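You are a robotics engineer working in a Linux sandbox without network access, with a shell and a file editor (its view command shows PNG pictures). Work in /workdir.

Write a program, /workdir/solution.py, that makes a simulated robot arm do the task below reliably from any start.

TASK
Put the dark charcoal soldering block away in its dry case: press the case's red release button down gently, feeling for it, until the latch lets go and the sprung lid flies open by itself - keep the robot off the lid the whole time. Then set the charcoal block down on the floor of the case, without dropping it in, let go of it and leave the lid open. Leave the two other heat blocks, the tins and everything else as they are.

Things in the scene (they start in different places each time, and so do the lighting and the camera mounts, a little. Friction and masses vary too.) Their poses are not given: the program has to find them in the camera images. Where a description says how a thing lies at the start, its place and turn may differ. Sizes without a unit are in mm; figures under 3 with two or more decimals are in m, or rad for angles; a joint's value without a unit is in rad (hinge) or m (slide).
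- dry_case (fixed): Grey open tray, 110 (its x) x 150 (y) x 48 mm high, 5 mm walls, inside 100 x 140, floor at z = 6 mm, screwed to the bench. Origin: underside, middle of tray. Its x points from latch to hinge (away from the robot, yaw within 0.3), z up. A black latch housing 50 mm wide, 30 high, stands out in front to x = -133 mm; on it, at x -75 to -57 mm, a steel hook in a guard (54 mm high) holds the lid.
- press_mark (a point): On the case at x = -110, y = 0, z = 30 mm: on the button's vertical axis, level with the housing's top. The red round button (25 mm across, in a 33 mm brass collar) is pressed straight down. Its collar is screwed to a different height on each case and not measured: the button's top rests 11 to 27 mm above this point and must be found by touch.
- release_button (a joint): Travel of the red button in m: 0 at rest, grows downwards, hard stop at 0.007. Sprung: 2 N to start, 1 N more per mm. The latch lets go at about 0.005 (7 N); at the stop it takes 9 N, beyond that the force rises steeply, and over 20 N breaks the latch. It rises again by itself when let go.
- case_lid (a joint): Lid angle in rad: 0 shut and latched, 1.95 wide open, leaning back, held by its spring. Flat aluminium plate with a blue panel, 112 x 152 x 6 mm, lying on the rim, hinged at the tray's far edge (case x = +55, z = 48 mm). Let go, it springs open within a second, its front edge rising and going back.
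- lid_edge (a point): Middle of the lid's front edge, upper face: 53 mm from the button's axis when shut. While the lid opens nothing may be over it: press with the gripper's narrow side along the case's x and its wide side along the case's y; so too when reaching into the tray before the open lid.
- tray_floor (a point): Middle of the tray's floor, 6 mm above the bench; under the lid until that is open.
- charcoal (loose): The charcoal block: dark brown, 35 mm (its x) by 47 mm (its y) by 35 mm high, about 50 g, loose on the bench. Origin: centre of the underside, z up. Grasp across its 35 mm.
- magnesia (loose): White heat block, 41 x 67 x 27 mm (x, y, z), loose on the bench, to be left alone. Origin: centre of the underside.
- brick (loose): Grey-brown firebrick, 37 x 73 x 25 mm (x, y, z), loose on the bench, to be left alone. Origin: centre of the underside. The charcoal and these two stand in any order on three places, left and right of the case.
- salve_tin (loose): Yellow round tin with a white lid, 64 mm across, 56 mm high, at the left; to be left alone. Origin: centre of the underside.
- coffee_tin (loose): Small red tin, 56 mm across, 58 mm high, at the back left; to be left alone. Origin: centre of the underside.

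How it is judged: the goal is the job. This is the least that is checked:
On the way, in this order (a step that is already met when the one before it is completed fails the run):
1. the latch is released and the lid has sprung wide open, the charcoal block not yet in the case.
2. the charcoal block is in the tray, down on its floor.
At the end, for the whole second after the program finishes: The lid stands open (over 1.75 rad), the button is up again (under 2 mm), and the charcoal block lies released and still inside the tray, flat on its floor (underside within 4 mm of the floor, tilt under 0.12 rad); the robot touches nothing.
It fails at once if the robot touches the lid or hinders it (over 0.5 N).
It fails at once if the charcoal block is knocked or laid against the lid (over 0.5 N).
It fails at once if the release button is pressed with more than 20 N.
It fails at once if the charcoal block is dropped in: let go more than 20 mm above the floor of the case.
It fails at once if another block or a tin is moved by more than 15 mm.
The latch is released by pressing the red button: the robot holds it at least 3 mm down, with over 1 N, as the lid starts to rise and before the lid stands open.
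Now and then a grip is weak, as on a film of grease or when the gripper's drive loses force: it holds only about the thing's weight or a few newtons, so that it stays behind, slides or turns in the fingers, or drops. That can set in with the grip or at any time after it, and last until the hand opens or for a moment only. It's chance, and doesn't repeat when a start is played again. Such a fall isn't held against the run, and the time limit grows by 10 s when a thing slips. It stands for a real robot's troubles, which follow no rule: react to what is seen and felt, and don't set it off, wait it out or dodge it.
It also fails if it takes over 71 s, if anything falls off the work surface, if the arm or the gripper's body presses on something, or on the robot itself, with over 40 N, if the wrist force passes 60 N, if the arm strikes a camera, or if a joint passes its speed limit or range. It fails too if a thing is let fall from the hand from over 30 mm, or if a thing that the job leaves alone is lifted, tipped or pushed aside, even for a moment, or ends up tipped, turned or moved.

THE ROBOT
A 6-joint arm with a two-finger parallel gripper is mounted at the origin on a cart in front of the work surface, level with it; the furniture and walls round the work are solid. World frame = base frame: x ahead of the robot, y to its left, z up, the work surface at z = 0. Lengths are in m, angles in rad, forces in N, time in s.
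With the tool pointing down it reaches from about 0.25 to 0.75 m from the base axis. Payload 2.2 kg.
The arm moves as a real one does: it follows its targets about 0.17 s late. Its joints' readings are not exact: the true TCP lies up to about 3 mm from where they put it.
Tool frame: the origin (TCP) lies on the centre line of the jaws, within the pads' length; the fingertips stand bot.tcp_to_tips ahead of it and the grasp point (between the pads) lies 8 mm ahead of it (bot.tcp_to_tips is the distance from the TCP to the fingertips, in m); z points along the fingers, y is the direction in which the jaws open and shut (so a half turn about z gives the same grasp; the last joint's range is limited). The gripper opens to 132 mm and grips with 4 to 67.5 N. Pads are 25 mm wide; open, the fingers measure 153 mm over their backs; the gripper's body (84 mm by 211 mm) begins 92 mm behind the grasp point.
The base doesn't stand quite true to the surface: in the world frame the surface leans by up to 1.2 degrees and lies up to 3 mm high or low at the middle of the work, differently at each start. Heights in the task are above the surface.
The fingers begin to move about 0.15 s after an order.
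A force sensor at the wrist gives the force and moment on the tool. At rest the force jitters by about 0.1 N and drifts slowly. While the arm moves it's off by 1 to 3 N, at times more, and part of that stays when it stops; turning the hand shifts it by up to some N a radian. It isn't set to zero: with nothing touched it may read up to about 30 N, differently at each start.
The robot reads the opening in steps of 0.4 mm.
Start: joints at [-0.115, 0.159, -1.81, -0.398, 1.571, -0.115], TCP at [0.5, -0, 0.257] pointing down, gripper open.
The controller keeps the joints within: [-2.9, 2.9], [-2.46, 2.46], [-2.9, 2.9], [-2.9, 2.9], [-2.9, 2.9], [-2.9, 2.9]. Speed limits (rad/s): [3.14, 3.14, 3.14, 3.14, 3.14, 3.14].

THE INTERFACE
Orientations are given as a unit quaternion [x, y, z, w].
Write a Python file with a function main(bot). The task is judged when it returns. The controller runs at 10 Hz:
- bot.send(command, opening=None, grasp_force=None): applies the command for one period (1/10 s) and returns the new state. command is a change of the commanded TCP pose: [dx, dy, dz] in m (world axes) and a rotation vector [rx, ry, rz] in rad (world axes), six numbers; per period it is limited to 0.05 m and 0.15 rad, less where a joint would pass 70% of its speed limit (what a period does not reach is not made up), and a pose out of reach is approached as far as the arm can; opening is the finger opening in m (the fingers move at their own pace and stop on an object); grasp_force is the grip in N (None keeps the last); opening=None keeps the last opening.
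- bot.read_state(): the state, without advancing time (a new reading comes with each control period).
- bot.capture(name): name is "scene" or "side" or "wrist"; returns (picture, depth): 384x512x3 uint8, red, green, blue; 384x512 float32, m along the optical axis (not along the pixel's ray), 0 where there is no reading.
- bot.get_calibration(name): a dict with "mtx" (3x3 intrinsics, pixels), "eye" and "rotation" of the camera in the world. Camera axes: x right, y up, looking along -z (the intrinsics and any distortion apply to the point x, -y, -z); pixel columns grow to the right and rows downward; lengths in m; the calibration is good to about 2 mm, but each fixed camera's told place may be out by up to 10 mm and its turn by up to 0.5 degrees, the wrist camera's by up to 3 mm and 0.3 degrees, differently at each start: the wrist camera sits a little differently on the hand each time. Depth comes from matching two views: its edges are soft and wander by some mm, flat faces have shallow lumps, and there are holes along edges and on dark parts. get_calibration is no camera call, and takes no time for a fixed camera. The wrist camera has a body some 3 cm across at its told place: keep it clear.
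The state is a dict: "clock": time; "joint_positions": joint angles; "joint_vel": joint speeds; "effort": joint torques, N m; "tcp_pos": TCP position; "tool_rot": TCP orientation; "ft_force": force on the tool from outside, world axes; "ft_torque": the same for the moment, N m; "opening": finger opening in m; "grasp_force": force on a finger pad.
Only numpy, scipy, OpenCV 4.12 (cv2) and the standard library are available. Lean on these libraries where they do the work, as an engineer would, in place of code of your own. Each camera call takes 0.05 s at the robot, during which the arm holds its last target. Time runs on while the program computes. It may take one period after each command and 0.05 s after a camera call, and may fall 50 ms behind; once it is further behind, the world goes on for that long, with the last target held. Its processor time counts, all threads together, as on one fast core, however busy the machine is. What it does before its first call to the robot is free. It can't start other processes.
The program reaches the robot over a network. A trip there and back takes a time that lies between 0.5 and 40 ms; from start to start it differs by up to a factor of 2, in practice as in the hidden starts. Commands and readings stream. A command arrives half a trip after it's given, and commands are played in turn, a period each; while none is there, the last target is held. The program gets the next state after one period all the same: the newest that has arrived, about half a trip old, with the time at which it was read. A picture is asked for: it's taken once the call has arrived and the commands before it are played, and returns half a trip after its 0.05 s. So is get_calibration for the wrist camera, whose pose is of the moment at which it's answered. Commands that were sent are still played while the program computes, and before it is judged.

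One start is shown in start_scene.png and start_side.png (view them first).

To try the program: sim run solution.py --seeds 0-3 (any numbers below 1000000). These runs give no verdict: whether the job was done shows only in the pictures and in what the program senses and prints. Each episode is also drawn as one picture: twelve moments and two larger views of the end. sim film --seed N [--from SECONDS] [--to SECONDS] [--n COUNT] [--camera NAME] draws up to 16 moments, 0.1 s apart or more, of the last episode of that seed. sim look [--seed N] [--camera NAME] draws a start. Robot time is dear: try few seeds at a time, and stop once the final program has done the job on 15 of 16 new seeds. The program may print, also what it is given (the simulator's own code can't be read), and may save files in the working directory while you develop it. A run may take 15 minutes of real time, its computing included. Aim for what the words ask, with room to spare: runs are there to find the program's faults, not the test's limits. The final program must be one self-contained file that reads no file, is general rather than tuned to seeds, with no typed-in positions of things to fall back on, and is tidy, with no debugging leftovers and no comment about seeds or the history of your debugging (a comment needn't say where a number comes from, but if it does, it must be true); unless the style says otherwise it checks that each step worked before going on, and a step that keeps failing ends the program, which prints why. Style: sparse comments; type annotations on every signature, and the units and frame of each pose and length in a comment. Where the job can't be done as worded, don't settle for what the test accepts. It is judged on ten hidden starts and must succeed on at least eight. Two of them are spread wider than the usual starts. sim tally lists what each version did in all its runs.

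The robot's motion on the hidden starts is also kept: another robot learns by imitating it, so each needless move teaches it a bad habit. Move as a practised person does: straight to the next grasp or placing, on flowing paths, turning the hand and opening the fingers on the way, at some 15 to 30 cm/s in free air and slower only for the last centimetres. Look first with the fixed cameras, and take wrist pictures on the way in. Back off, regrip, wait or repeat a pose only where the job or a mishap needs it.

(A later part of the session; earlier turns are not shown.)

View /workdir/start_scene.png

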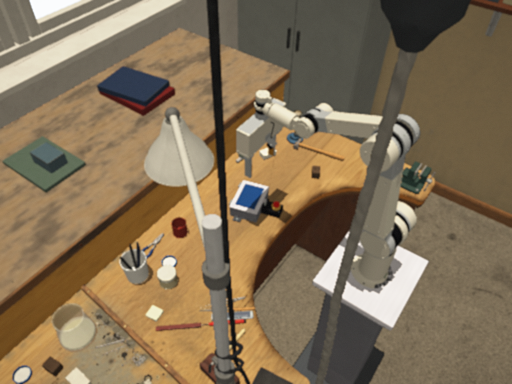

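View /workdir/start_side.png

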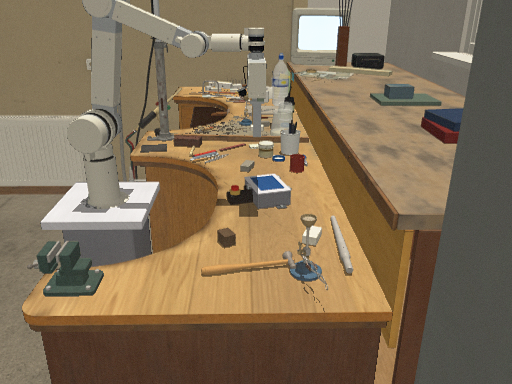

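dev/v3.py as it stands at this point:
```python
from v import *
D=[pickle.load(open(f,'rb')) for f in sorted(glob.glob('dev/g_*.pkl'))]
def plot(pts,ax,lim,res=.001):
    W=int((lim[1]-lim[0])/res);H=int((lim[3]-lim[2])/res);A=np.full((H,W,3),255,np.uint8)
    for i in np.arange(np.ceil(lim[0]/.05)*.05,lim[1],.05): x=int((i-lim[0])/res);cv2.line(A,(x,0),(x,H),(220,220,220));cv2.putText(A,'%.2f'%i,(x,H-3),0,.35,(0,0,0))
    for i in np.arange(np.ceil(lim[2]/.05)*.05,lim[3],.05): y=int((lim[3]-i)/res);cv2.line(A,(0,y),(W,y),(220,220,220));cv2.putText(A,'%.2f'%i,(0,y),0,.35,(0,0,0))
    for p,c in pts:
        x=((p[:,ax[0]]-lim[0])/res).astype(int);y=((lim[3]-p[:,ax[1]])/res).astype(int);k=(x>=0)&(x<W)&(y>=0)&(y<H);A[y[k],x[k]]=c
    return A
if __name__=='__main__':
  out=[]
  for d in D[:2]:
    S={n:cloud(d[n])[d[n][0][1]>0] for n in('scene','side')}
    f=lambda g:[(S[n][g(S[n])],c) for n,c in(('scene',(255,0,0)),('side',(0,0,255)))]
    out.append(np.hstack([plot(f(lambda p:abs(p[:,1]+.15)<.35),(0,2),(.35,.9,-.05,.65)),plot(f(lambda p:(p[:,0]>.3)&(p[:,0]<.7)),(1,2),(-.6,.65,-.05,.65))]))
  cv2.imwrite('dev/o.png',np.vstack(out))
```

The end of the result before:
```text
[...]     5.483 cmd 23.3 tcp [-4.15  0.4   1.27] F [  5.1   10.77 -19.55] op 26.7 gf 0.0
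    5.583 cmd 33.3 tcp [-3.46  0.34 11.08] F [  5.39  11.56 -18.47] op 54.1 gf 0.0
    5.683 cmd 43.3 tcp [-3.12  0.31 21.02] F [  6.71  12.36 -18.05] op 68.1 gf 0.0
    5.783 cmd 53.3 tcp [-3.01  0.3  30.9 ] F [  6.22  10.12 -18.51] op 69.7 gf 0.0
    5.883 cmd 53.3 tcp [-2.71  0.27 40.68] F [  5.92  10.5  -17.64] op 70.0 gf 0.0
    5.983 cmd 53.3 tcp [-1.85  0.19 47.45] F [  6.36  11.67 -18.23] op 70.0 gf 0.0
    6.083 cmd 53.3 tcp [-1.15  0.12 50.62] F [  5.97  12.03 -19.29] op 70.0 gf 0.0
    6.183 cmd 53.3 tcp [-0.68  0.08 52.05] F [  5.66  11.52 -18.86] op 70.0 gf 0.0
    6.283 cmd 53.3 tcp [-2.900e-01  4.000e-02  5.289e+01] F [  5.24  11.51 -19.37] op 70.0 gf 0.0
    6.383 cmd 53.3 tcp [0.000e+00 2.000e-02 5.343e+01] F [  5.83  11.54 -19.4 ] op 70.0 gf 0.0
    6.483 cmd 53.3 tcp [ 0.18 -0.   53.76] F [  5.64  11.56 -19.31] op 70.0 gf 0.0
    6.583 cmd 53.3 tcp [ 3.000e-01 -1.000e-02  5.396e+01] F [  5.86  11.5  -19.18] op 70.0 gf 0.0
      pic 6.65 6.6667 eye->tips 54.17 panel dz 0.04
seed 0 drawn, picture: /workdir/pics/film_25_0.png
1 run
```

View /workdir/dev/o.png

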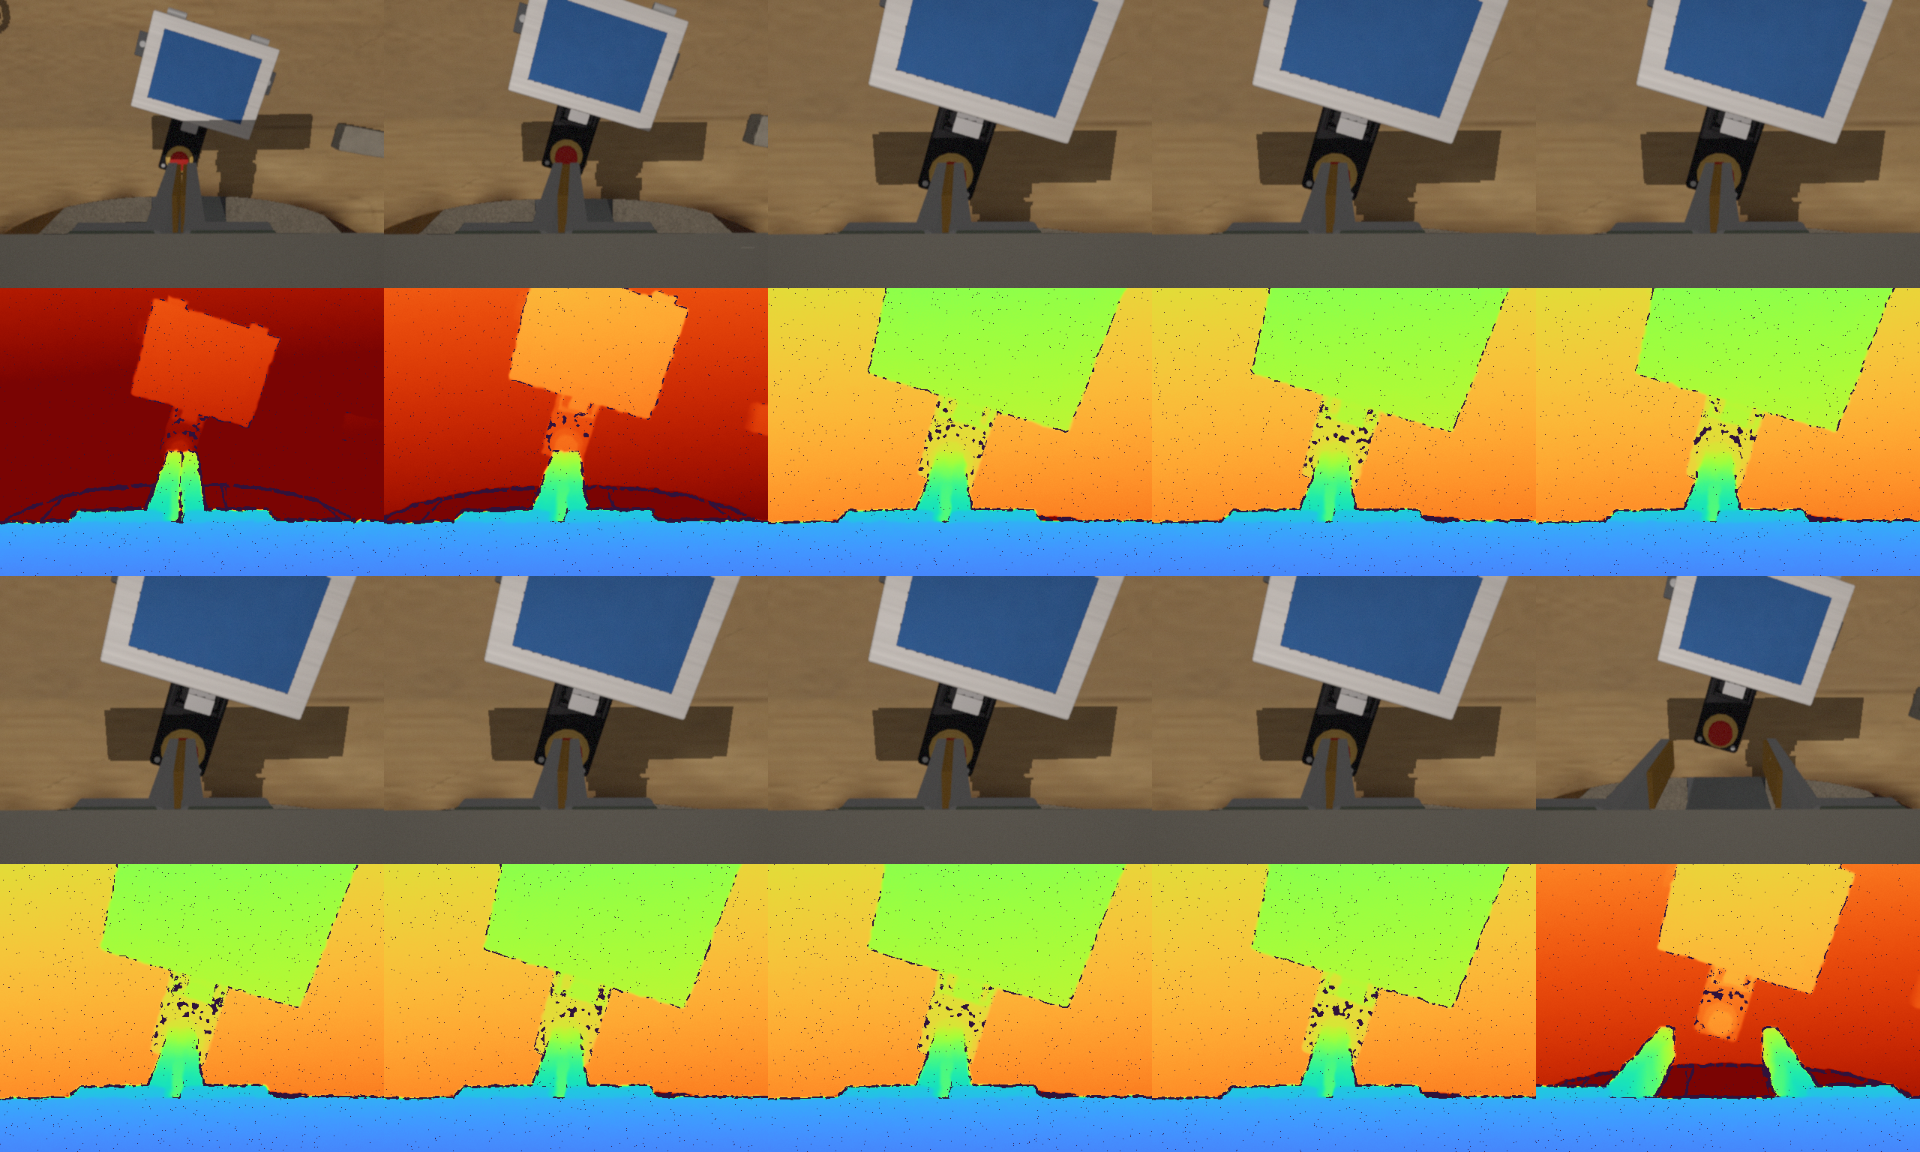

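```bash
cd /workdir; cat > solution.py <<'E'
"""Open the dry case by its button and put the charcoal block away in it.

Units are m, rad, N and s. Positions are in the world (robot base) frame unless a comment says
otherwise; a "height" is in m above the bench. A hand pose is [x, y, z, yaw, lean]: the TCP, the
turn about the vertical (0: jaws along y, camera on the far side) and a lean towards the robot.
"""
from collections import deque
from dataclasses import dataclass
from typing import Any, Callable, Iterable

import cv2
import numpy as np
from scipy.spatial import cKDTree
from scipy.spatial.transform import Rotation

Array = np.ndarray

# Case, m, in its own frame: origin under the tray's middle, x from latch to hinge, z up.
TRAY_HALF = np.array([0.050, 0.070])
FLOOR, RIM, LID_TOP = 0.006, 0.048, 0.054
HINGE_X, BUTTON_X = 0.055, -0.110
LID_LENGTH, LID_HALF_WIDTH = 0.112, 0.076
LID_OPEN, LID_OPEN_ENOUGH = 1.95, 1.75  # rad
BLOCK = np.array([0.035, 0.047, 0.035])  # m, in the block's frame

# Hand, m, in the tool frame.
FINGER_HALF_WIDTH, FINGER_THICKNESS = 0.015, 0.013
BODY_CENTRE, BODY_HALF = np.array([0.0, 0.0, -0.140]), np.array([0.042, 0.106, 0.058])
CAMERA_HALF = 0.017

PERIOD, CAMERA_CALL = 0.1, 0.05  # s
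SPEED, CREEP, SET_DOWN_CREEP = 0.25, 0.012, 0.007  # m/s
BRAKING = 0.35  # m/s^2
TURN_RATE, MAX_YAW = 1.3, 2.05  # rad/s, rad
CRUISE_HEIGHT, LOOK_HEIGHT, GRASP_HEIGHT = 0.100, 0.150, 0.008  # m, of the fingertips
CLEARANCE = 0.008  # m, wanted between the hand and an obstacle
OPENING, RELEASE_OPENING = 0.064, 0.054  # m
PRESS_TRAVEL = 0.0058  # m, between the latch's release and the button's stop
GRIP, TOUCH, BUMP, PRESS_LIMIT = 15.0, 1.4, 7.0, 13.5  # N
ATTEMPTS = 5


class Failure(Exception):
    """A step could not be done; the message says why."""


# ---------------------------------------------------------------- geometry

def tool_rotation(pose: Array) -> Rotation:
    """World orientation of the tool for one hand pose or an array of them."""
    yaw, lean = pose[..., 3], pose[..., 4]
    return Rotation.from_euler("xzy", np.stack([np.full_like(yaw, np.pi), yaw, -lean], -1))


def wrap_half_turn(angle: float) -> float:
    return (angle + np.pi / 2) % np.pi - np.pi / 2


def turn(xy: Array, yaw: float) -> Array:
    c, s = np.cos(yaw), np.sin(yaw)
    return xy @ np.array([[c, s], [-s, c]])


def fit_plane(points: Array, start: Array, bands: Iterable[float]) -> tuple[Array, Array]:
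    """Fit z = a x + b y + c to the points within ever narrower bands (m): (a, b, c), inliers."""
    design = np.c_[points[:, :2], np.ones(len(points))].astype(float)
    inliers = start
    for band in bands:
        plane = np.linalg.lstsq(design[inliers], points[inliers, 2], rcond=None)[0]
        inliers = np.abs(design @ plane - points[:, 2]) < band
    return plane, inliers


def rectangle(xy: Array) -> tuple[Array, float, float, float]:
    """Bounding rectangle: centre (m), short and long side (m), direction of the short one (rad)."""
    centre, (a, b), degrees = cv2.minAreaRect((xy * 1000).astype(np.float32))
    direction = np.radians(degrees) + (np.pi / 2 if a > b else 0.0)
    return np.array(centre) / 1000, min(a, b) / 1000, max(a, b) / 1000, wrap_half_turn(direction)


@dataclass
class Case:
    button: Array  # m, world: middle of the button's top
    yaw: float  # rad, world
    plane: Array  # the bench, z = a x + b y + c, m, world

    def local(self, xy: Array) -> Array:
        return turn(xy - self.button[:2], -self.yaw) + [BUTTON_X, 0.0]

    def world(self, xy: Array) -> Array:
        return turn(np.asarray(xy) - [BUTTON_X, 0.0], self.yaw) + self.button[:2]

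    def bench_z(self, xy: Array) -> Array:
        return xy @ self.plane[:2] + self.plane[2]

    def covers(self, xy: Array, margin: float) -> Array:
        """Which world points lie within margin (m) of the tray or the latch housing."""
        x, y = np.moveaxis(np.abs(self.local(xy) - [0.0, 0.0]), -1, 0)
        in_front = self.local(xy)[..., 0] < 0
        tray = (x < HINGE_X + margin) & (y < LID_HALF_WIDTH + margin)
        return tray | (in_front & (x < 0.133 + margin) & (y < 0.025 + margin))

    def obstacles(self) -> Array:
        """Spheres [x, y, z, radius] (m, world) along the rim and over the open lid."""
        xs, ys = np.linspace(-1, 1, 9) * TRAY_HALF[0], np.linspace(-1, 1, 11)
        rim = [(x, y, RIM, 0.0) for x in xs for y in (-TRAY_HALF[1], TRAY_HALF[1])]
        rim += [(x, y, RIM, 0.0) for x in xs[[0, -1]] for y in ys * TRAY_HALF[1]]
        lid = [(HINGE_X - r * np.cos(LID_OPEN), y, RIM + r * np.sin(LID_OPEN), 0.010)
               for r in np.linspace(0, LID_LENGTH, 8) for y in ys * LID_HALF_WIDTH]
        spheres = np.array(rim + lid)
        spheres[:, :2] = self.world(spheres[:, :2])
        spheres[:, 2] += self.bench_z(spheres[:, :2])
        return spheres


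@dataclass
class Block:
    top: Array  # m, world: middle of the upper face
    axes: Array  # world directions of the block's x, y and z, as columns
    bench_z: float  # m, world: the bench below it, as seen in the same picture
    whole: bool  # nothing hid a part of the upper face

    @property
    def yaw(self) -> float:
        return float(np.arctan2(self.axes[1, 0], self.axes[0, 0]))

    @property
    def tilt(self) -> float:
        return float(np.arccos(min(self.axes[2, 2], 1.0)))

    @property
    def middle(self) -> Array:
        return self.top - self.axes[:, 2] * BLOCK[2] / 2

    @property
    def height(self) -> float:
        """Of the lowest corner."""
        return float(self.middle[2] - np.abs(self.axes[2]) @ BLOCK / 2 - self.bench_z)


# ---------------------------------------------------------------- seeing

class View:
    """One picture as world points (m), heights (m) and colours relative to the bench's."""

    def __init__(self, rgb: Array, depth: Array, mtx: Array, eye: Array, rot: Rotation) -> None:
        self.eye, self.depth = eye, depth
        self.valid = depth > 0
        axes = rot.as_matrix().T.astype(np.float32)
        right = ((np.arange(depth.shape[1]) - mtx[0, 2]) / mtx[0, 0]).astype(np.float32)
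        down = ((np.arange(depth.shape[0]) - mtx[1, 2]) / mtx[1, 1]).astype(np.float32)
        self.rays = (right[:, None] * axes[0])[None] - (down[:, None] * axes[1] + axes[2])[:, None]
        self.points = self.rays * depth[..., None] + eye.astype(np.float32)
        self.colour = cv2.blur(rgb.astype(np.float32), (3, 3)) + 1.0

        points, colour = self.points[::4, ::4], self.colour[::4, ::4]
        wood = (self.valid[::4, ::4] & within_reach(points) & (np.abs(points[..., 2]) < 0.04)
                & (colour[..., 0] > 1.3 * colour[..., 2]))
        if wood.sum() < 100:
            raise Failure("the bench is not in view")
        z = points[wood][:, 2]
        self.plane, flat = fit_plane(points[wood], np.abs(z - np.median(z)) < 0.015,
                                     (0.010, 0.006, 0.004, 0.003))
        a, b, c = map(float, self.plane)
        self.height = self.points[..., 2] - a * self.points[..., 0] - b * self.points[..., 1] - c
        self.tint = self.colour / np.median(colour[wood][flat], axis=0)

    def meet(self, mask: Array, plane: Array, above: float = 0.0) -> Array:
        """Where the masked pixels' rays meet a plane raised by above (m)."""
        rays, normal = self.rays[mask], np.r_[-plane[:2], 1.0]
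        return self.eye + rays * ((plane[2] + above - self.eye @ normal) / (rays @ normal))[:, None]

    def smooth(self, step: float) -> Array:
        """Pixels with no jump in depth of more than step (m) beside them."""
        spread = cv2.morphologyEx(self.depth, cv2.MORPH_GRADIENT, np.ones((3, 3), np.uint8))
        return self.valid & (spread < step)

    def charcoal_coloured(self) -> Array:
        r, g, b = cv2.split(self.tint)
        return (g > 0.88 * r) & (g < 1.07 * r) & (b > 1.03 * g) & (b < 1.32 * g) & (g < 0.8)


def within_reach(points: Array) -> Array:
    x, y = points[..., 0], points[..., 1]
    return (x > 0.25) & (x * x + y * y < 0.78 ** 2)


def blobs(mask: Array, min_pixels: int, most: int = 6) -> list[Array]:
    """The mask's connected parts, largest first."""
    _, labels, stats, _ = cv2.connectedComponentsWithStats(mask.astype(np.uint8))
    areas = stats[1:, cv2.CC_STAT_AREA]
    return [labels == i + 1 for i in np.argsort(-areas)[:most] if areas[i] >= min_pixels]


def cut_off(view: View, blob: Array, height: float) -> bool:
    """Whether the picture's border or something well above height (m) cuts into the blob."""
    halo = cv2.dilate(blob.astype(np.uint8), np.ones((9, 9), np.uint8)) > 0
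    at_border = halo[[0, -1]].any() or halo[:, [0, -1]].any()
    return bool(at_border or (halo & view.valid & (view.height > height + 0.03)).sum() > 5)


def find_panel(view: View) -> Array | None:
    """World points (m) of the shut lid's blue panel."""
    r, g, b = cv2.split(view.colour)
    blue = (b > 1.5 * r) & (b > 1.15 * g) & view.valid & (np.abs(view.height - LID_TOP) < 0.02)
    found = blobs(blue & within_reach(view.points), 60, 1)
    return view.meet(found[0], view.plane, LID_TOP) if found else None


def find_button(view: View, near: Array, radius: float) -> Array | None:
    """Pixels of the red button, within radius (m) of a world xy."""
    r, g, b = cv2.split(view.colour)
    red = (r > 2.3 * g) & (r > 2.3 * b) & view.valid & (view.height > 0.02) & (view.height < 0.075)
    red[red] = np.linalg.norm(view.points[red][:, :2] - near, axis=1) < radius
    found = blobs(red, 8, 1)
    return found[0] if found else None


def find_case(view: View) -> Case | None:
    """The shut case from a wrist picture with its button in full view."""
    panel = find_panel(view)
    if panel is None:
        return None
    centre, _, _, yaw = rectangle(panel[:, :2])
    yaw = wrap_half_turn(2 * yaw) / 2
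    red = find_button(view, centre + turn(np.array([BUTTON_X, 0.0]), yaw), 0.045)
    if red is None:
        return None
    height = float(np.percentile(view.height[red], 80))
    (x, y), radius = cv2.minEnclosingCircle(
        (view.meet(red, view.plane, height - 0.002)[:, :2] * 1000).astype(np.float32))
    if cut_off(view, red, height) or not 10 < radius < 17:
        return None
    xy = np.array([x, y]) / 1000
    return Case(np.r_[xy, view.plane @ np.r_[xy, 1.0] + height], yaw, view.plane)


def fixed_camera_shift(view: View, case: Case) -> Array:
    """World xy (m) to add to a fixed camera's points so that its button meets the wrist's."""
    red = find_button(view, case.button[:2], 0.05)
    if red is None:
        return np.zeros(2)
    height = case.button[2] - case.bench_z(case.button[:2]) - 0.003
    return np.clip(case.button[:2] - view.meet(red, view.plane, height)[:, :2].mean(0), -0.02, 0.02)


def tall_obstacles(view: View, case: Case, tcp: Array) -> Array:
    """Spheres [x, y, z, radius] (m, world) on what stands high enough to meet the hand's body."""
    tall = view.smooth(0.04) & (view.height > 0.085) & (view.height < 0.30)
    points = view.points[tall].astype(float)
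    points[:, :2] += fixed_camera_shift(view, case)
    points[:, 2] = view.height[tall] + case.bench_z(points[:, :2])
    points = points[(points[:, 0] > 0.3) & (np.hypot(*points[:, :2].T) < 0.95)
                    & (np.hypot(*(points[:, :2] - tcp[:2]).T) > 0.14)]
    company = cKDTree(points).query(points, k=6)[0][:, -1]
    points = points[company < 0.015]
    points = points[np.unique(np.round(points / 0.012), axis=0, return_index=True)[1]]
    return np.c_[points, np.full(len(points), 0.005)]


def charcoal_guesses(views: Iterable[View], case: Case) -> list[Array]:
    """World xy (m) of the raised charcoal-coloured patches, likeliest first."""
    places: list[Array] = []
    scores: list[float] = []
    for view in views:
        mask = view.charcoal_coloured() & view.valid & (view.height > 0.008) & (view.height < 0.05)
        mask &= within_reach(view.points)
        mask[mask] = ~case.covers(view.points[mask][:, :2], 0.015)
        mask = cv2.morphologyEx(mask.astype(np.uint8), cv2.MORPH_OPEN, np.ones((3, 3), np.uint8))
        pixel = np.linalg.norm(view.rays[0, 1] - view.rays[0, 0])
        for blob in blobs(mask, 12):
            area = blob.sum() * (pixel * np.median(view.depth[blob])) ** 2
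            share = area / (BLOCK[0] * BLOCK[1])
            score = min(share, 1.0, 4.0 / share ** 2)
            score *= np.clip((0.85 - np.median(view.tint[blob][:, 1])) / 0.25, 0.0, 1.0)
            xy = view.meet(blob, view.plane, float(np.median(view.height[blob])))[:, :2].mean(0)
            same = [i for i, place in enumerate(places) if np.linalg.norm(place - xy) < 0.04]
            if same:
                scores[same[0]] += score
            else:
                places.append(xy)
                scores.append(score)
    return [places[i] for i in np.argsort(scores)[::-1] if scores[i] > 0.05]


def find_block(view: View) -> Block | None:
    """The charcoal block in a wrist picture, on the bench, in the tray or in the hand."""
    mask = view.charcoal_coloured() & view.valid & (view.height > 0.018) & (view.depth > 0.14)
    mask = cv2.morphologyEx(mask.astype(np.uint8), cv2.MORPH_OPEN, np.ones((2, 2), np.uint8))
    for blob in blobs(mask, 300, 3):
        points = view.points[blob]
        plane, face = fit_plane(points, points[:, 2] >= np.median(points[:, 2]),
                                (0.003, 0.002, 0.002, 0.0025))
        normal = np.r_[-plane[:2], 1.0] / np.linalg.norm(np.r_[plane[:2], 1.0])
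        if face.sum() < 200 or normal[2] < 0.6:
            continue
        level = Rotation.align_vectors([normal], [[0.0, 0.0, 1.0]])[0]
        flat = level.inv().apply(view.meet(blob, plane)[face])
        centre, short, long, yaw = rectangle(flat[:, :2])
        top = level.apply(np.r_[centre, flat[0, 2]])
        bench_z = float(view.plane @ np.r_[top[:2], 1.0])
        if 0.026 < short < 0.040 and 0.039 < long < 0.054 and top[2] - bench_z > 0.030:
            axes = (level * Rotation.from_euler("z", yaw)).as_matrix()
            return Block(top, axes, bench_z, not cut_off(view, blob, top[2] - bench_z))
    return None


def is_stowed(block: Block, case: Case) -> bool:
    inside = np.all(np.abs(case.local(block.middle[:2])) < TRAY_HALF - BLOCK[0] / 2 + 0.005)
    return bool(inside and block.tilt < 0.1 and abs(block.height - FLOOR) < 0.004)


def lid_angle(view: View, case: Case, from_x: float = -np.inf) -> float | None:
    """Lid angle (rad) from what is seen beyond from_x (m, case frame); None if it is not seen."""
    x, y = case.local(view.points[::3, ::3, :2].reshape(-1, 2)).T
    ahead, up = HINGE_X - x, view.height[::3, ::3].ravel() - RIM
    radius = np.hypot(ahead, up)
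    lid = (view.smooth(0.02)[::3, ::3].ravel() & (np.abs(y) < 0.06) & (x > from_x) & (up > 0)
           & (radius > 0.04) & (radius < 0.095))
    return float(np.median(np.arctan2(up[lid], ahead[lid]))) if lid.sum() > 40 else None


def opening_for(view: View, block: Block) -> float:
    """Finger opening (m) that keeps clear of whatever stands beside the block."""
    beside = view.smooth(0.01) & (view.height > 0.010) & (view.height < 0.065)
    across, along = np.abs(turn(view.points[beside][:, :2] - block.top[:2], -block.yaw)).T
    gaps = np.sort(across[(along < FINGER_HALF_WIDTH + 0.006) & (across > BLOCK[0] / 2 + 0.008)])
    if len(gaps) <= 20:
        return OPENING
    return float(np.clip(2 * (gaps[20] - FINGER_THICKNESS - 0.005), BLOCK[0] + 0.011, OPENING))


# ---------------------------------------------------------------- moving

def timed_path(corners: list[Array], radii: list[float], end_speed: float) -> Array:
    """Hand poses, one per period, along a polyline whose inner corners are rounded by radii (m)."""
    dense = [corners[0][None]]
    t = np.linspace(0, 1, 12)[:, None]
    for i, radius in enumerate(radii, 1):
        ends = []
        for other in (i - 1, i + 1):
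            leg = corners[other] - corners[i]
            most = 1.0 if other in (0, len(corners) - 1) else 0.5
            ends.append(corners[i] + leg * min(most, radius / (np.linalg.norm(leg[:3]) + 1e-9)))
        dense.append(dense[-1][-1] + (ends[0] - dense[-1][-1]) * t)
        dense.append((1 - t) ** 2 * ends[0] + 2 * t * (1 - t) * corners[i] + t ** 2 * ends[1])
    dense.append(dense[-1][-1] + (corners[-1] - dense[-1][-1]) * t)
    poses = np.vstack(dense)
    steps = np.diff(poses, axis=0)
    lengths = np.linalg.norm(steps[:, :3], axis=1)
    left = lengths.sum() - np.cumsum(lengths) + lengths / 2
    speeds = np.minimum(SPEED, np.sqrt(end_speed ** 2 + 2 * BRAKING * np.maximum(left, 0)))
    spans = np.maximum(lengths / speeds, np.linalg.norm(steps[:, 3:], axis=1) / TURN_RATE)
    times = np.r_[0, np.cumsum(spans + 1e-9)]
    ticks = np.linspace(0, times[-1], int(np.ceil(times[-1] / PERIOD)) + 1)[1:]
    return np.stack([np.interp(ticks, times, column) for column in poses.T], axis=1)


class Arm:
    """The robot. Targets pass through a short moving average, so that motions flow together."""

    def __init__(self, bot: Any) -> None:
        self.bot = bot
        self.state = bot.read_state()
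        self.tips = float(bot.tcp_to_tips)  # m
        self.opening: float | None = None  # m, as ordered
        self.forces: deque[float] = deque([self.state["ft_force"][2]], maxlen=4)
        self.sent = np.r_[self.tcp, Rotation.from_quat(self.state["tool_rot"]).as_euler("xzy")[1], 0]
        self.targets: deque[Array] = deque([self.sent] * 3, maxlen=3)
        self.speed = 0.0  # m/s
        wrist = bot.get_calibration("wrist")
        to_tool = Rotation.from_quat(self.state["tool_rot"]).inv()
        self.mtx = wrist["mtx"]
        self.camera_at = to_tool.apply(wrist["eye"] - self.tcp)  # m, tool frame
        self.camera_turn = to_tool * Rotation.from_quat(wrist["rotation"])

    @property
    def tcp(self) -> Array:
        return np.asarray(self.state["tcp_pos"])

    @property
    def target(self) -> Array:
        return self.targets[-1]

    def push(self) -> float:
        """Upward force (N) on the tool over that of the periods just before."""
        return self.forces[-1] - float(np.median(list(self.forces)[:-1] or self.forces))

    def holds_block(self) -> bool:
        return abs(self.state["opening"] - BLOCK[0]) < 0.005

    def step(self, target: Array, at_once: bool = False) -> None:
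        self.targets.extend([target] * (3 if at_once else 1))
        pose = np.mean(self.targets, axis=0)
        spin = (tool_rotation(pose) * tool_rotation(self.sent).inv()).as_rotvec()
        before = self.state
        self.state = self.bot.send(np.r_[pose[:3] - self.sent[:3], spin], self.opening, GRIP)
        self.sent = pose
        self.forces.append(self.state["ft_force"][2])
        elapsed = max(self.state["clock"] - before["clock"], 1e-3)
        self.speed = float(np.linalg.norm(self.tcp - before["tcp_pos"])) / elapsed

    def follow(self, path: Array, stop: Callable[[], bool] = lambda: False) -> Array:
        """Play a path until stop() holds; returns the part not played."""
        for i, pose in enumerate(path):
            if stop():
                return path[i:]
            self.step(pose)
        return path[:0]

    def hold(self, until: Callable[[], bool], timeout: float) -> bool:
        for _ in range(round(timeout / PERIOD)):
            if until():
                return True
            self.step(self.target)
        return until()

    def arrive(self, within: float) -> bool:
        return self.hold(lambda: np.linalg.norm(self.tcp - self.target[:3]) < within, 1.5)

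    def descend(self, distance: float) -> None:
        self.step(self.target - [0, 0, distance, 0, 0])

    def stop_here(self) -> None:
        self.step(np.r_[self.tcp, self.sent[3:]], at_once=True)

    def fixed_view(self, name: str) -> View:
        told = self.bot.get_calibration(name)
        return View(*self.bot.capture(name), told["mtx"], np.asarray(told["eye"]),
                    Rotation.from_quat(told["rotation"]))

    def wrist_view(self) -> View:
        """A wrist picture, placed by the tool pose at the start of the camera call."""
        before = self.bot.read_state()
        rgb, depth = self.bot.capture("wrist")
        self.state = after = self.bot.read_state()
        share = max(0.0, 1 - CAMERA_CALL / max(after["clock"] - before["clock"], 1e-3))
        tcp = (1 - share) * np.asarray(before["tcp_pos"]) + share * self.tcp
        tool = Rotation.from_quat([before["tool_rot"], after["tool_rot"]]).mean([1 - share, share])
        return View(rgb, depth, self.mtx, tcp + tool.apply(self.camera_at), tool * self.camera_turn)

    def sees(self, point: Array) -> bool:
        """Whether a world point (m) is well inside the wrist picture and clear of the fingers."""
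        tool = Rotation.from_quat(self.state["tool_rot"])
        ray = (tool * self.camera_turn).inv().apply(point - self.tcp - tool.apply(self.camera_at))
        column, row, _ = self.mtx @ (ray * [1, -1, -1]) / -ray[2]
        return bool(60 < column < 452 and 45 < row < 195)

    def clearance(self, poses: Array, opening: float, spheres: Array) -> float:
        """Least distance (m) from fingers, block, body and camera to the spheres over the poses."""
        near = cKDTree(poses[:, :2]).query(spheres[:, :2])[0] < 0.16
        spheres = spheres[near].astype(np.float32)
        if not len(spheres):
            return np.inf
        offsets = spheres[None, :, :3] - poses[:, None, :3].astype(np.float32)
        local = offsets @ tool_rotation(poses).as_matrix().astype(np.float32)
        boxes = [([0, 0, -0.033], [FINGER_HALF_WIDTH, opening / 2 + FINGER_THICKNESS, 0.052]),
                 ([0, 0, self.tips + GRASP_HEIGHT - BLOCK[2] / 2], BLOCK[[1, 0, 2]] / 2),
                 (BODY_CENTRE, BODY_HALF), (self.camera_at, [CAMERA_HALF] * 3)]
        least = np.inf
        for centre, half in boxes:
            out = np.maximum(np.abs(local - np.float32(centre)) - np.float32(half), 0)
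            least = min(least, (np.sqrt(np.einsum("ijk,ijk->ij", out, out)) - spheres[:, 3]).min())
        return float(least)


def raised(pose: Array, distance: float) -> Array:
    """The hand pose drawn back along the fingers by distance (m)."""
    return pose - np.r_[tool_rotation(pose).apply([0, 0, distance]), 0, 0]


def first_clear(options: Iterable[Array], clearance: Callable[[Array], float], what: str) -> Array:
    """The first option with the wanted clearance (m), or else the roomiest."""
    best, most = None, 0.001
    for option in options:
        room = clearance(option)
        if room >= CLEARANCE:
            return option
        if room > most:
            best, most = option, room
    if best is None:
        raise Failure(f"no room for the hand {what}")
    return best


# ---------------------------------------------------------------- the job

class Job:
    def __init__(self, bot: Any) -> None:
        self.arm = arm = Arm(bot)
        side, scene, wrist = arm.fixed_view("side"), arm.fixed_view("scene"), arm.wrist_view()
        start = arm.tcp
        self.case = find_case(wrist) or self.search_case([wrist, side, scene])
        self.obstacles = np.vstack([self.case.obstacles(), tall_obstacles(side, self.case, start)])
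        self.guesses = charcoal_guesses([wrist, side, scene], self.case)
        self.first_view = wrist

    def search_case(self, views: list[View]) -> Case:
        """Move towards the blue panel until the wrist camera has the button in full view."""
        arm = self.arm
        panels = [panel for panel in map(find_panel, views) if panel is not None]
        if not panels:
            raise Failure("no camera sees the case")
        goal = np.r_[panels[0].mean(0) + [BUTTON_X - 0.01, 0, LOOK_HEIGHT], 0, 0]
        path = timed_path([arm.target, goal], [], CREEP)
        for part in np.array_split(np.vstack([path, [goal] * 4]), 3):
            arm.follow(part)
            case = find_case(arm.wrist_view())
            if case:
                return case
        raise Failure("the case's button was not found")

    def over_bench(self, xy: Array, height: float) -> Array:
        """TCP position (m, world) that has the fingertips height (m) above the bench at xy."""
        return np.r_[xy, self.case.bench_z(xy) + height + self.arm.tips]

    def at_cruise(self, pose: Array) -> Array:
        return raised(pose, max(0.0, self.over_bench(pose[:2], CRUISE_HEIGHT)[2] - pose[2]))

    def route(self, goal: Array, opening: float, end_speed: float) -> Array:
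        """Up, across and down to a hand pose, bowing towards the robot round what is in the way."""
        start = self.arm.target
        up, over = self.at_cruise(start), self.at_cruise(goal)
        if np.linalg.norm(start[:2] - goal[:2]) < 0.02 and abs(start[3] - goal[3]) < 0.3:
            return timed_path([start, np.r_[goal[:2], start[2], goal[3:]] / 2 + goal / 2, goal],
                              [0.05], end_speed)

        def bowed(bow: float) -> Array:
            middle = (up + over) / 2 - np.r_[turn(np.array([bow, 0.0]), self.case.yaw), 0, 0, 0]
            return timed_path([start, up, middle, over, goal], [0.05, 0.2, 0.04], end_speed)

        def room(path: Array) -> float:
            between = np.vstack([path, (path[1:] + path[:-1]) / 2])
            return self.arm.clearance(between, opening, self.obstacles) + allowance

        ends = self.arm.clearance(np.array([start, goal]), opening, self.obstacles)
        allowance = max(0.0, CLEARANCE + 0.002 - ends)
        return first_clear(map(bowed, (0.0, 0.03, 0.06, 0.10, 0.15)), room, "on its way")

    def open_case(self) -> None:
        arm, case = self.arm, self.case
        arm.opening = 0.0
        ready = np.r_[case.button + [0, 0, arm.tips + 0.008], case.yaw, 0]
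        for _ in range(3):
            arm.follow(timed_path([arm.target, raised(ready, 0.05), ready], [0.04], CREEP))
            if self.press_button():
                print(f"lid open at {arm.state['clock']:.1f} s")
                return
            arm.follow(timed_path([arm.target, raised(ready, 0.02)], [], CREEP))
        raise Failure("the latch does not let go")

    def press_button(self) -> bool:
        """Feel for the button, press it short of its stop and watch the lid swing away."""
        arm = self.arm
        lowest = self.case.button[2] + arm.tips - 0.012
        while True:
            last_z = arm.tcp[2]
            arm.descend(CREEP * PERIOD)
            if arm.push() > (TOUCH if arm.speed < 2.5 * CREEP else BUMP):
                break
            if arm.target[2] < lowest:
                return False
        unloaded = arm.forces[-1] - arm.push()
        bottom = (last_z + arm.tcp[2]) / 2 - PRESS_TRAVEL
        for _ in range(40):
            if arm.forces[-1] - unloaded > PRESS_LIMIT:
                arm.stop_here()
                return False
            if arm.tcp[2] < bottom + 0.0015:
                angle = lid_angle(arm.wrist_view(), self.case)
                if angle is None or angle > 0.2:
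                    return self.watch_lid(angle)
            left = arm.target[2] - bottom
            arm.descend(float(np.clip(left, 0.0002 if arm.speed < 0.003 else 0.0, CREEP * PERIOD)))
        return False

    def watch_lid(self, angle: float | None) -> bool:
        """Ease off the button while the rising lid leaves the space over the tray."""
        for _ in range(12):
            if angle is None or angle > 1.2:
                return True
            self.arm.descend(-0.002)
            angle = lid_angle(self.arm.wrist_view(), self.case)
        raise Failure("the lid stopped part of the way")

    def search_block(self, guesses: list[Array]) -> tuple[Block, View]:
        """Head for each guess (m, world xy) in turn, looking with the wrist camera on the way."""
        arm, case = self.arm, self.case
        beside = [case.world([x, y]) for y in (-0.22, 0.22) for x in (-0.10, 0.03)]
        arm.opening = OPENING
        for xy in guesses[:3] + beside:
            yaw = arm.target[3]
            goal = np.r_[self.over_bench(xy - turn(np.array([0.03, 0]), yaw), LOOK_HEIGHT), yaw, 0]
            point = np.r_[xy, case.bench_z(xy) + BLOCK[2]]
            path = np.vstack([self.route(goal, OPENING, CREEP), [goal] * 4])
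            while len(path):
                path = arm.follow(path, lambda: arm.sees(point))
                view = arm.wrist_view()
                block = find_block(view)
                if block and block.whole:
                    return block, view
                if not len(path):
                    break
                arm.follow(path[:2])
                path = path[2:]
        raise Failure("the charcoal block was not found")

    def grasp_pose(self, block: Block, yaw: float, lean: float) -> Array:
        pose = np.r_[block.middle, yaw, lean]
        return raised(pose, self.arm.tips + GRASP_HEIGHT - BLOCK[2] / 2)

    def pick(self, block: Block, view: View) -> bool:
        """Grasp the block across its 35 mm; whether the fingers closed on it."""
        arm = self.arm
        arm.opening = opening = opening_for(view, block)
        yaws = [block.yaw + k * np.pi / 2 for k in (-3, -1, 1, 3)]
        options = [(yaw, lean) for yaw in yaws if abs(yaw) < MAX_YAW for lean in (0, 0.07, 0.14, 0.22)]
        options.sort(key=lambda o: abs(o[0] - arm.target[3]) + abs(o[0] - self.case.yaw) + 15 * o[1])
        goal = first_clear(
            (self.grasp_pose(block, *option) for option in options),
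            lambda pose: arm.clearance(np.linspace(pose, self.at_cruise(pose), 5), opening,
                                       self.obstacles), "at the block")
        rest = arm.follow(self.route(goal, opening, 0.03),
                          lambda: np.linalg.norm(arm.target[:3] - goal[:3]) < 0.06)
        closer = find_block(arm.wrist_view())
        if closer and closer.whole and len(rest):
            yaw = goal[3] + wrap_half_turn(closer.yaw + np.pi / 2 - goal[3])
            change = self.grasp_pose(closer, yaw, goal[4]) - goal
            rest = rest + change * np.minimum(np.arange(1, len(rest) + 1) / min(2, len(rest)), 1)[:, None]
        arm.follow(rest, lambda: arm.push() > BUMP)
        if not arm.hold(lambda: arm.push() > BUMP
                        or np.linalg.norm(arm.tcp - arm.target[:3]) < 0.006, 1.5) or arm.push() > BUMP:
            arm.stop_here()
            return False
        arm.opening = 0.0
        arm.hold(lambda: arm.state["opening"] < BLOCK[0] - 0.005
                 or (arm.holds_block() and arm.state["grasp_force"] > GRIP / 2), 0.8)
        return arm.holds_block()

    def carry(self) -> bool:
        """Take the block over the tray and set it down on the floor; False if it is lost."""
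        arm, case = self.arm, self.case
        options = [np.r_[self.over_bench(case.world([x, 0.0]), FLOOR + GRASP_HEIGHT), case.yaw, lean]
                   for x, lean in ((-0.004, 0), (-0.014, 0), (-0.014, 0.05), (-0.012, 0.10))]
        goal = first_clear(
            options, lambda pose: arm.clearance(np.linspace(pose, self.at_cruise(pose), 5),
                                                RELEASE_OPENING, self.obstacles), "in the tray")
        arm.follow(self.route(goal, BLOCK[0], SET_DOWN_CREEP),
                   lambda: not arm.holds_block() or np.linalg.norm(arm.target[:3] - goal[:3]) < 0.065)
        if not arm.holds_block():
            return False

        view = arm.wrist_view()
        block = find_block(view)
        if block and np.linalg.norm(block.middle - view.eye) > 0.24:
            return False
        if block:
            tcp_z = view.eye[2] - tool_rotation(arm.sent).apply(arm.camera_at)[2]
            bench_rise = case.bench_z(goal[:2]) - case.bench_z(block.top[:2])
            goal[2] = tcp_z - block.height + FLOOR + bench_rise
        arm.follow(timed_path([arm.target, raised(goal, 0.035), raised(goal, 0.003)], [0.02],
                              SET_DOWN_CREEP), lambda: not arm.holds_block() or arm.push() > BUMP)
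        while (arm.holds_block() and arm.tcp[2] > goal[2] - 0.004 and arm.target[2] > goal[2] - 0.008
               and arm.push() < (TOUCH if arm.speed < 2.5 * CREEP else BUMP)):
            arm.descend(SET_DOWN_CREEP * PERIOD)
        arm.stop_here()
        if not arm.holds_block():
            return False
        block = find_block(arm.wrist_view())
        height = block.height - FLOOR if block else arm.tcp[2] - goal[2]
        if height > 0.005:
            raise Failure(f"the block was stopped {height * 1000:.0f} mm above the tray's floor")
        return True

    def let_go_and_look(self) -> View:
        """Open the fingers, draw the hand up and take a wrist picture."""
        arm = self.arm
        arm.opening = RELEASE_OPENING
        arm.hold(lambda: arm.state["opening"] > BLOCK[0] + 0.004, 1.0)
        arm.follow(timed_path([arm.target, self.at_cruise(arm.target)], [], 0.05))
        arm.arrive(0.008)
        return arm.wrist_view()

    def run(self) -> None:
        arm, case = self.arm, self.case
        view, guesses = self.first_view, self.guesses
        block = find_block(view)
        self.open_case()
        for _ in range(ATTEMPTS):
            if not (block and block.whole):
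                block, view = self.search_block(guesses)
            if not self.pick(block, view):
                print("the grasp missed")
            elif not self.carry():
                print("the block slipped from the fingers")
            last_held = arm.tcp[:2]
            view = self.let_go_and_look()
            block = find_block(view)
            if block and is_stowed(block, case):
                angle = lid_angle(view, case, HINGE_X)
                if angle is not None and angle < LID_OPEN_ENOUGH:
                    raise Failure(f"the lid stands at only {angle:.2f} rad")
                print(f"the block lies in the open case at {arm.state['clock']:.1f} s")
                return
            if not (block and block.whole):
                fixed = [arm.fixed_view("side"), arm.fixed_view("scene")]
                guesses = [block.top[:2] if block else last_held] + charcoal_guesses(fixed, case)
        raise Failure(f"the block is not in the case after {ATTEMPTS} attempts")


def main(bot: Any) -> None:
    try:
        Job(bot).run()
    except Failure as failure:
        print(f"stopped: {failure}")
E
cat > dev/off.py <<'E'
import sys,time;sys.path.insert(0,'/workdir')
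from solution import *
import pickle,glob
from v3 import plot
np.set_printoptions(precision=3,suppress=True,linewidth=200)
def V(cap): return View(*cap[0],cap[1]['mtx'],cap[1]['eye'],Rotation.from_quat(cap[1]['rotation']))
ims=[]
for i,f in enumerate(sorted(glob.glob('dev/g_*.pkl'))):
    d=pickle.load(open(f,'rb'));T=[time.process_time()]
    w,s,c=V(d['wrist']),V(d['side']),V(d['scene']);T+=[time.process_time()]
    case=find_case(w);T+=[time.process_time()]
    if case is None: print(i,'NO CASE');continue
    ob=tall_obstacles(s,case,d['state']['tcp_pos']);T+=[time.process_time()]
    g=charcoal_guesses([w,s,c],case);T+=[time.process_time()]
    b=find_block(w);T+=[time.process_time()]
    e=ob[(ob[:,2]>.19)&(abs(ob[:,1]+.15)<.2)]
    print(i,case.button,'%.3f'%case.yaw,len(ob),'edge %.3f'%e[:,0].min(),fixed_camera_shift(s,case),'lid %.2f'%lid_angle(w,case),g,[ (x[0] if x else None) for x in (charcoal_guesses([s],case),charcoal_guesses([c],case))],b and (b.top,round(b.yaw,2),round(b.tilt,2),round(b.height,4),b.whole,opening_for(w,b)))
    if i<12: ims.append(plot([(ob,(0,0,255)),(case.obstacles(),(255,0,0))],(1,0),(-.7,.7,.3,.9),.002))
print(np.diff(T))
cv2.imwrite('dev/o.png',np.vstack([np.hstack(ims[i:i+3]) for i in range(0,12,3)]))
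E
OMP_NUM_THREADS=1 python3 dev/off.py | sed 's/array//g'
```

View /workdir/dev/o.png

```text
0 [ 0.506 -0.05   0.048] 0.051 1651 edge 0.740 [-0.004  0.013] lid 0.11 [([ 0.467, -0.25 ]), ([0.296, 0.679])] [([0.296, 0.679]), ([ 0.47 , -0.255])] None
1 [0.509 0.1   0.048] -0.248 1560 edge 0.744 [0.001 0.006] lid 0.10 [([ 0.605, -0.232]), ([0.323, 0.684]), ([0.267, 0.675])] [([ 0.603, -0.249]), ([ 0.595, -0.218])] None
2 [0.506 0.123 0.057] 0.269 1308 edge 0.750 [0. 0.] lid 0.10 [([ 0.578, -0.342]), ([ 0.571, -0.296]), ([0.301, 0.689]), ([ 0.603, -0.204])] [([ 0.578, -0.342]), ([ 0.58 , -0.304])] None
3 [0.437 0.017 0.056] -0.289 1533 edge 0.748 [0.006 0.008] lid 0.10 [([0.511, 0.342]), ([0.352, 0.679]), ([0.311, 0.687])] [([0.511, 0.342]), ([0.311, 0.687])] None
4 [ 0.538 -0.042  0.048] -0.129 1414 edge 0.752 [0.013 0.016] lid 0.10 [([ 0.542, -0.179]), ([0.363, 0.668]), ([0.266, 0.697]), ([0.311, 0.684])] [([0.363, 0.668]), ([ 0.544, -0.179])] None
5 [0.43  0.056 0.057] -0.248 1393 edge 0.748 [0.01 0.02] lid 0.10 [([ 0.617, -0.166]), ([0.292, 0.683]), ([0.413, 0.011])] [([0.292, 0.683]), ([ 0.609, -0.168])] None
6 [0.456 0.096 0.051] 0.170 1361 edge 0.746 [0. 0.] lid 0.10 [([ 0.417, -0.305]), ([0.27, 0.63]), ([0.35 , 0.665])] [([0.27, 0.63]), ([ 0.43, -0.33])] None
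7 [0.456 0.099 0.061] -0.075 1584 edge 0.746 [-0.005  0.004] lid 0.10 [([ 0.588, -0.245]), ([0.281, 0.69 ]), ([0.326, 0.69 ])] [([ 0.593, -0.244]), ([ 0.596, -0.237])] None
8 [0.486 0.043 0.056] 0.167 1434 edge 0.737 [0. 0.] lid 0.10 [([0.295, 0.68 ]), ([0.494, 0.323])] [([0.295, 0.68 ]), None] None
9 [0.481 0.094 0.047] -0.161 1509 edge 0.747 [0.01  0.007] lid 0.10 [([ 0.468, -0.196]), ([0.276, 0.688])] [([ 0.457, -0.209]), ([ 0.448, -0.191])] None
10 [0.449 0.096 0.037] -0.284 1680 edge 0.743 [0.005 0.008] lid 0.11 [([0.398, 0.359]), ([0.26 , 0.664])] [([0.398, 0.359]), ([0.295, 0.682])] None
11 [ 0.536 -0.076  0.053] -0.210 1607 edge 0.744 [0.004 0.014] lid 0.10 [([ 0.411, -0.236]), ([0.272, 0.654]), ([0.335, 0.685])] [([ 0.403, -0.25 ]), ([ 0.401, -0.235])] None
12 [0.532 0.035 0.055] -0.194 1409 edge 0.746 [0.015 0.018] lid 0.11 [([ 0.515, -0.184]), ([0.27 , 0.688]), ([0.323, 0.682])] [([ 0.498, -0.194]), ([ 0.512, -0.19 ])] None
13 [0.424 0.097 0.055] -0.145 1280 edge 0.742 [0. 0.] lid 0.10 [([ 0.63 , -0.182]), ([0.303, 0.682]), ([0.364, 0.665])] [([0.303, 0.682]), ([ 0.617, -0.185])] None
14 [0.451 0.04  0.054] 0.217 1408 edge 0.748 [0.009 0.011] lid 0.11 [([ 0.575, -0.229]), ([0.319, 0.682]), ([0.26 , 0.689])] [([ 0.571, -0.238]), ([ 0.574, -0.206])] None
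15 [0.464 0.194 0.056] -0.272 1454 edge 0.744 [0.004 0.   ] lid 0.11 [([ 0.428, -0.245]), ([0.28 , 0.691])] [([ 0.424, -0.253]), ([ 0.417, -0.252])] None
16 [ 0.494 -0.079  0.06 ] -0.089 1540 edge 0.740 [-0.001  0.014] lid 0.11 [([ 0.505, -0.291]), ([0.311, 0.678])] [([0.311, 0.678]), ([ 0.505, -0.288])] None
17 [ 0.505 -0.08   0.053] -0.082 1349 edge 0.746 [0.012 0.007] lid 0.10 [([0.448, 0.226]), ([0.279, 0.691])] [([0.279, 0.691]), ([0.446, 0.24 ])] (([0.443, 0.229, 0.043]), -0.88, 0.19, -0.0036, False, 0.064)
18 [0.483 0.051 0.059] -0.255 1679 edge 0.742 [ 0.008 -0.004] lid 0.10 [([ 0.432, -0.296]), ([0.302, 0.692])] [([ 0.423, -0.307]), ([ 0.422, -0.299])] (([ 0.428, -0.306,  0.037]), 0.89, 0.12, -0.0039, False, 0.064)
19 [0.51  0.122 0.055] -0.268 1462 edge 0.746 [0.009 0.02 ] lid 0.11 [([0.315, 0.67 ]), ([0.445, 0.38 ])] [([0.445, 0.38 ]), ([0.307, 0.69 ])] None
20 [0.491 0.062 0.045] 0.014 1511 edge 0.740 [0.004 0.014] lid 0.11 [([0.306, 0.693]), ([0.416, 0.359])] [([0.306, 0.693]), ([0.325, 0.676])] None
21 [0.489 0.075 0.052] -0.246 1351 edge 0.749 [0.009 0.008] lid 0.10 [([0.48 , 0.258]), ([0.306, 0.689])] [([0.474, 0.264]), ([0.321, 0.69 ])] (([0.48 , 0.267, 0.033]), -1.4, 0.53, -0.0092, True, 0.046)
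22 [0.482 0.002 0.051] -0.233 1587 edge 0.745 [0.013 0.018] lid 0.10 [([0.334, 0.68 ]), ([0.478, 0.354]), ([0.262, 0.683])] [([0.334, 0.68 ]), ([0.311, 0.685])] None
23 [ 0.484 -0.009  0.054] 0.094 1382 edge 0.740 [0. 0.] lid 0.10 [([0.544, 0.27 ]), ([0.29 , 0.674])] [([0.29 , 0.674]), ([0.302, 0.692])] None
[0.068 0.02  0.04  0.051 0.01 ]
```

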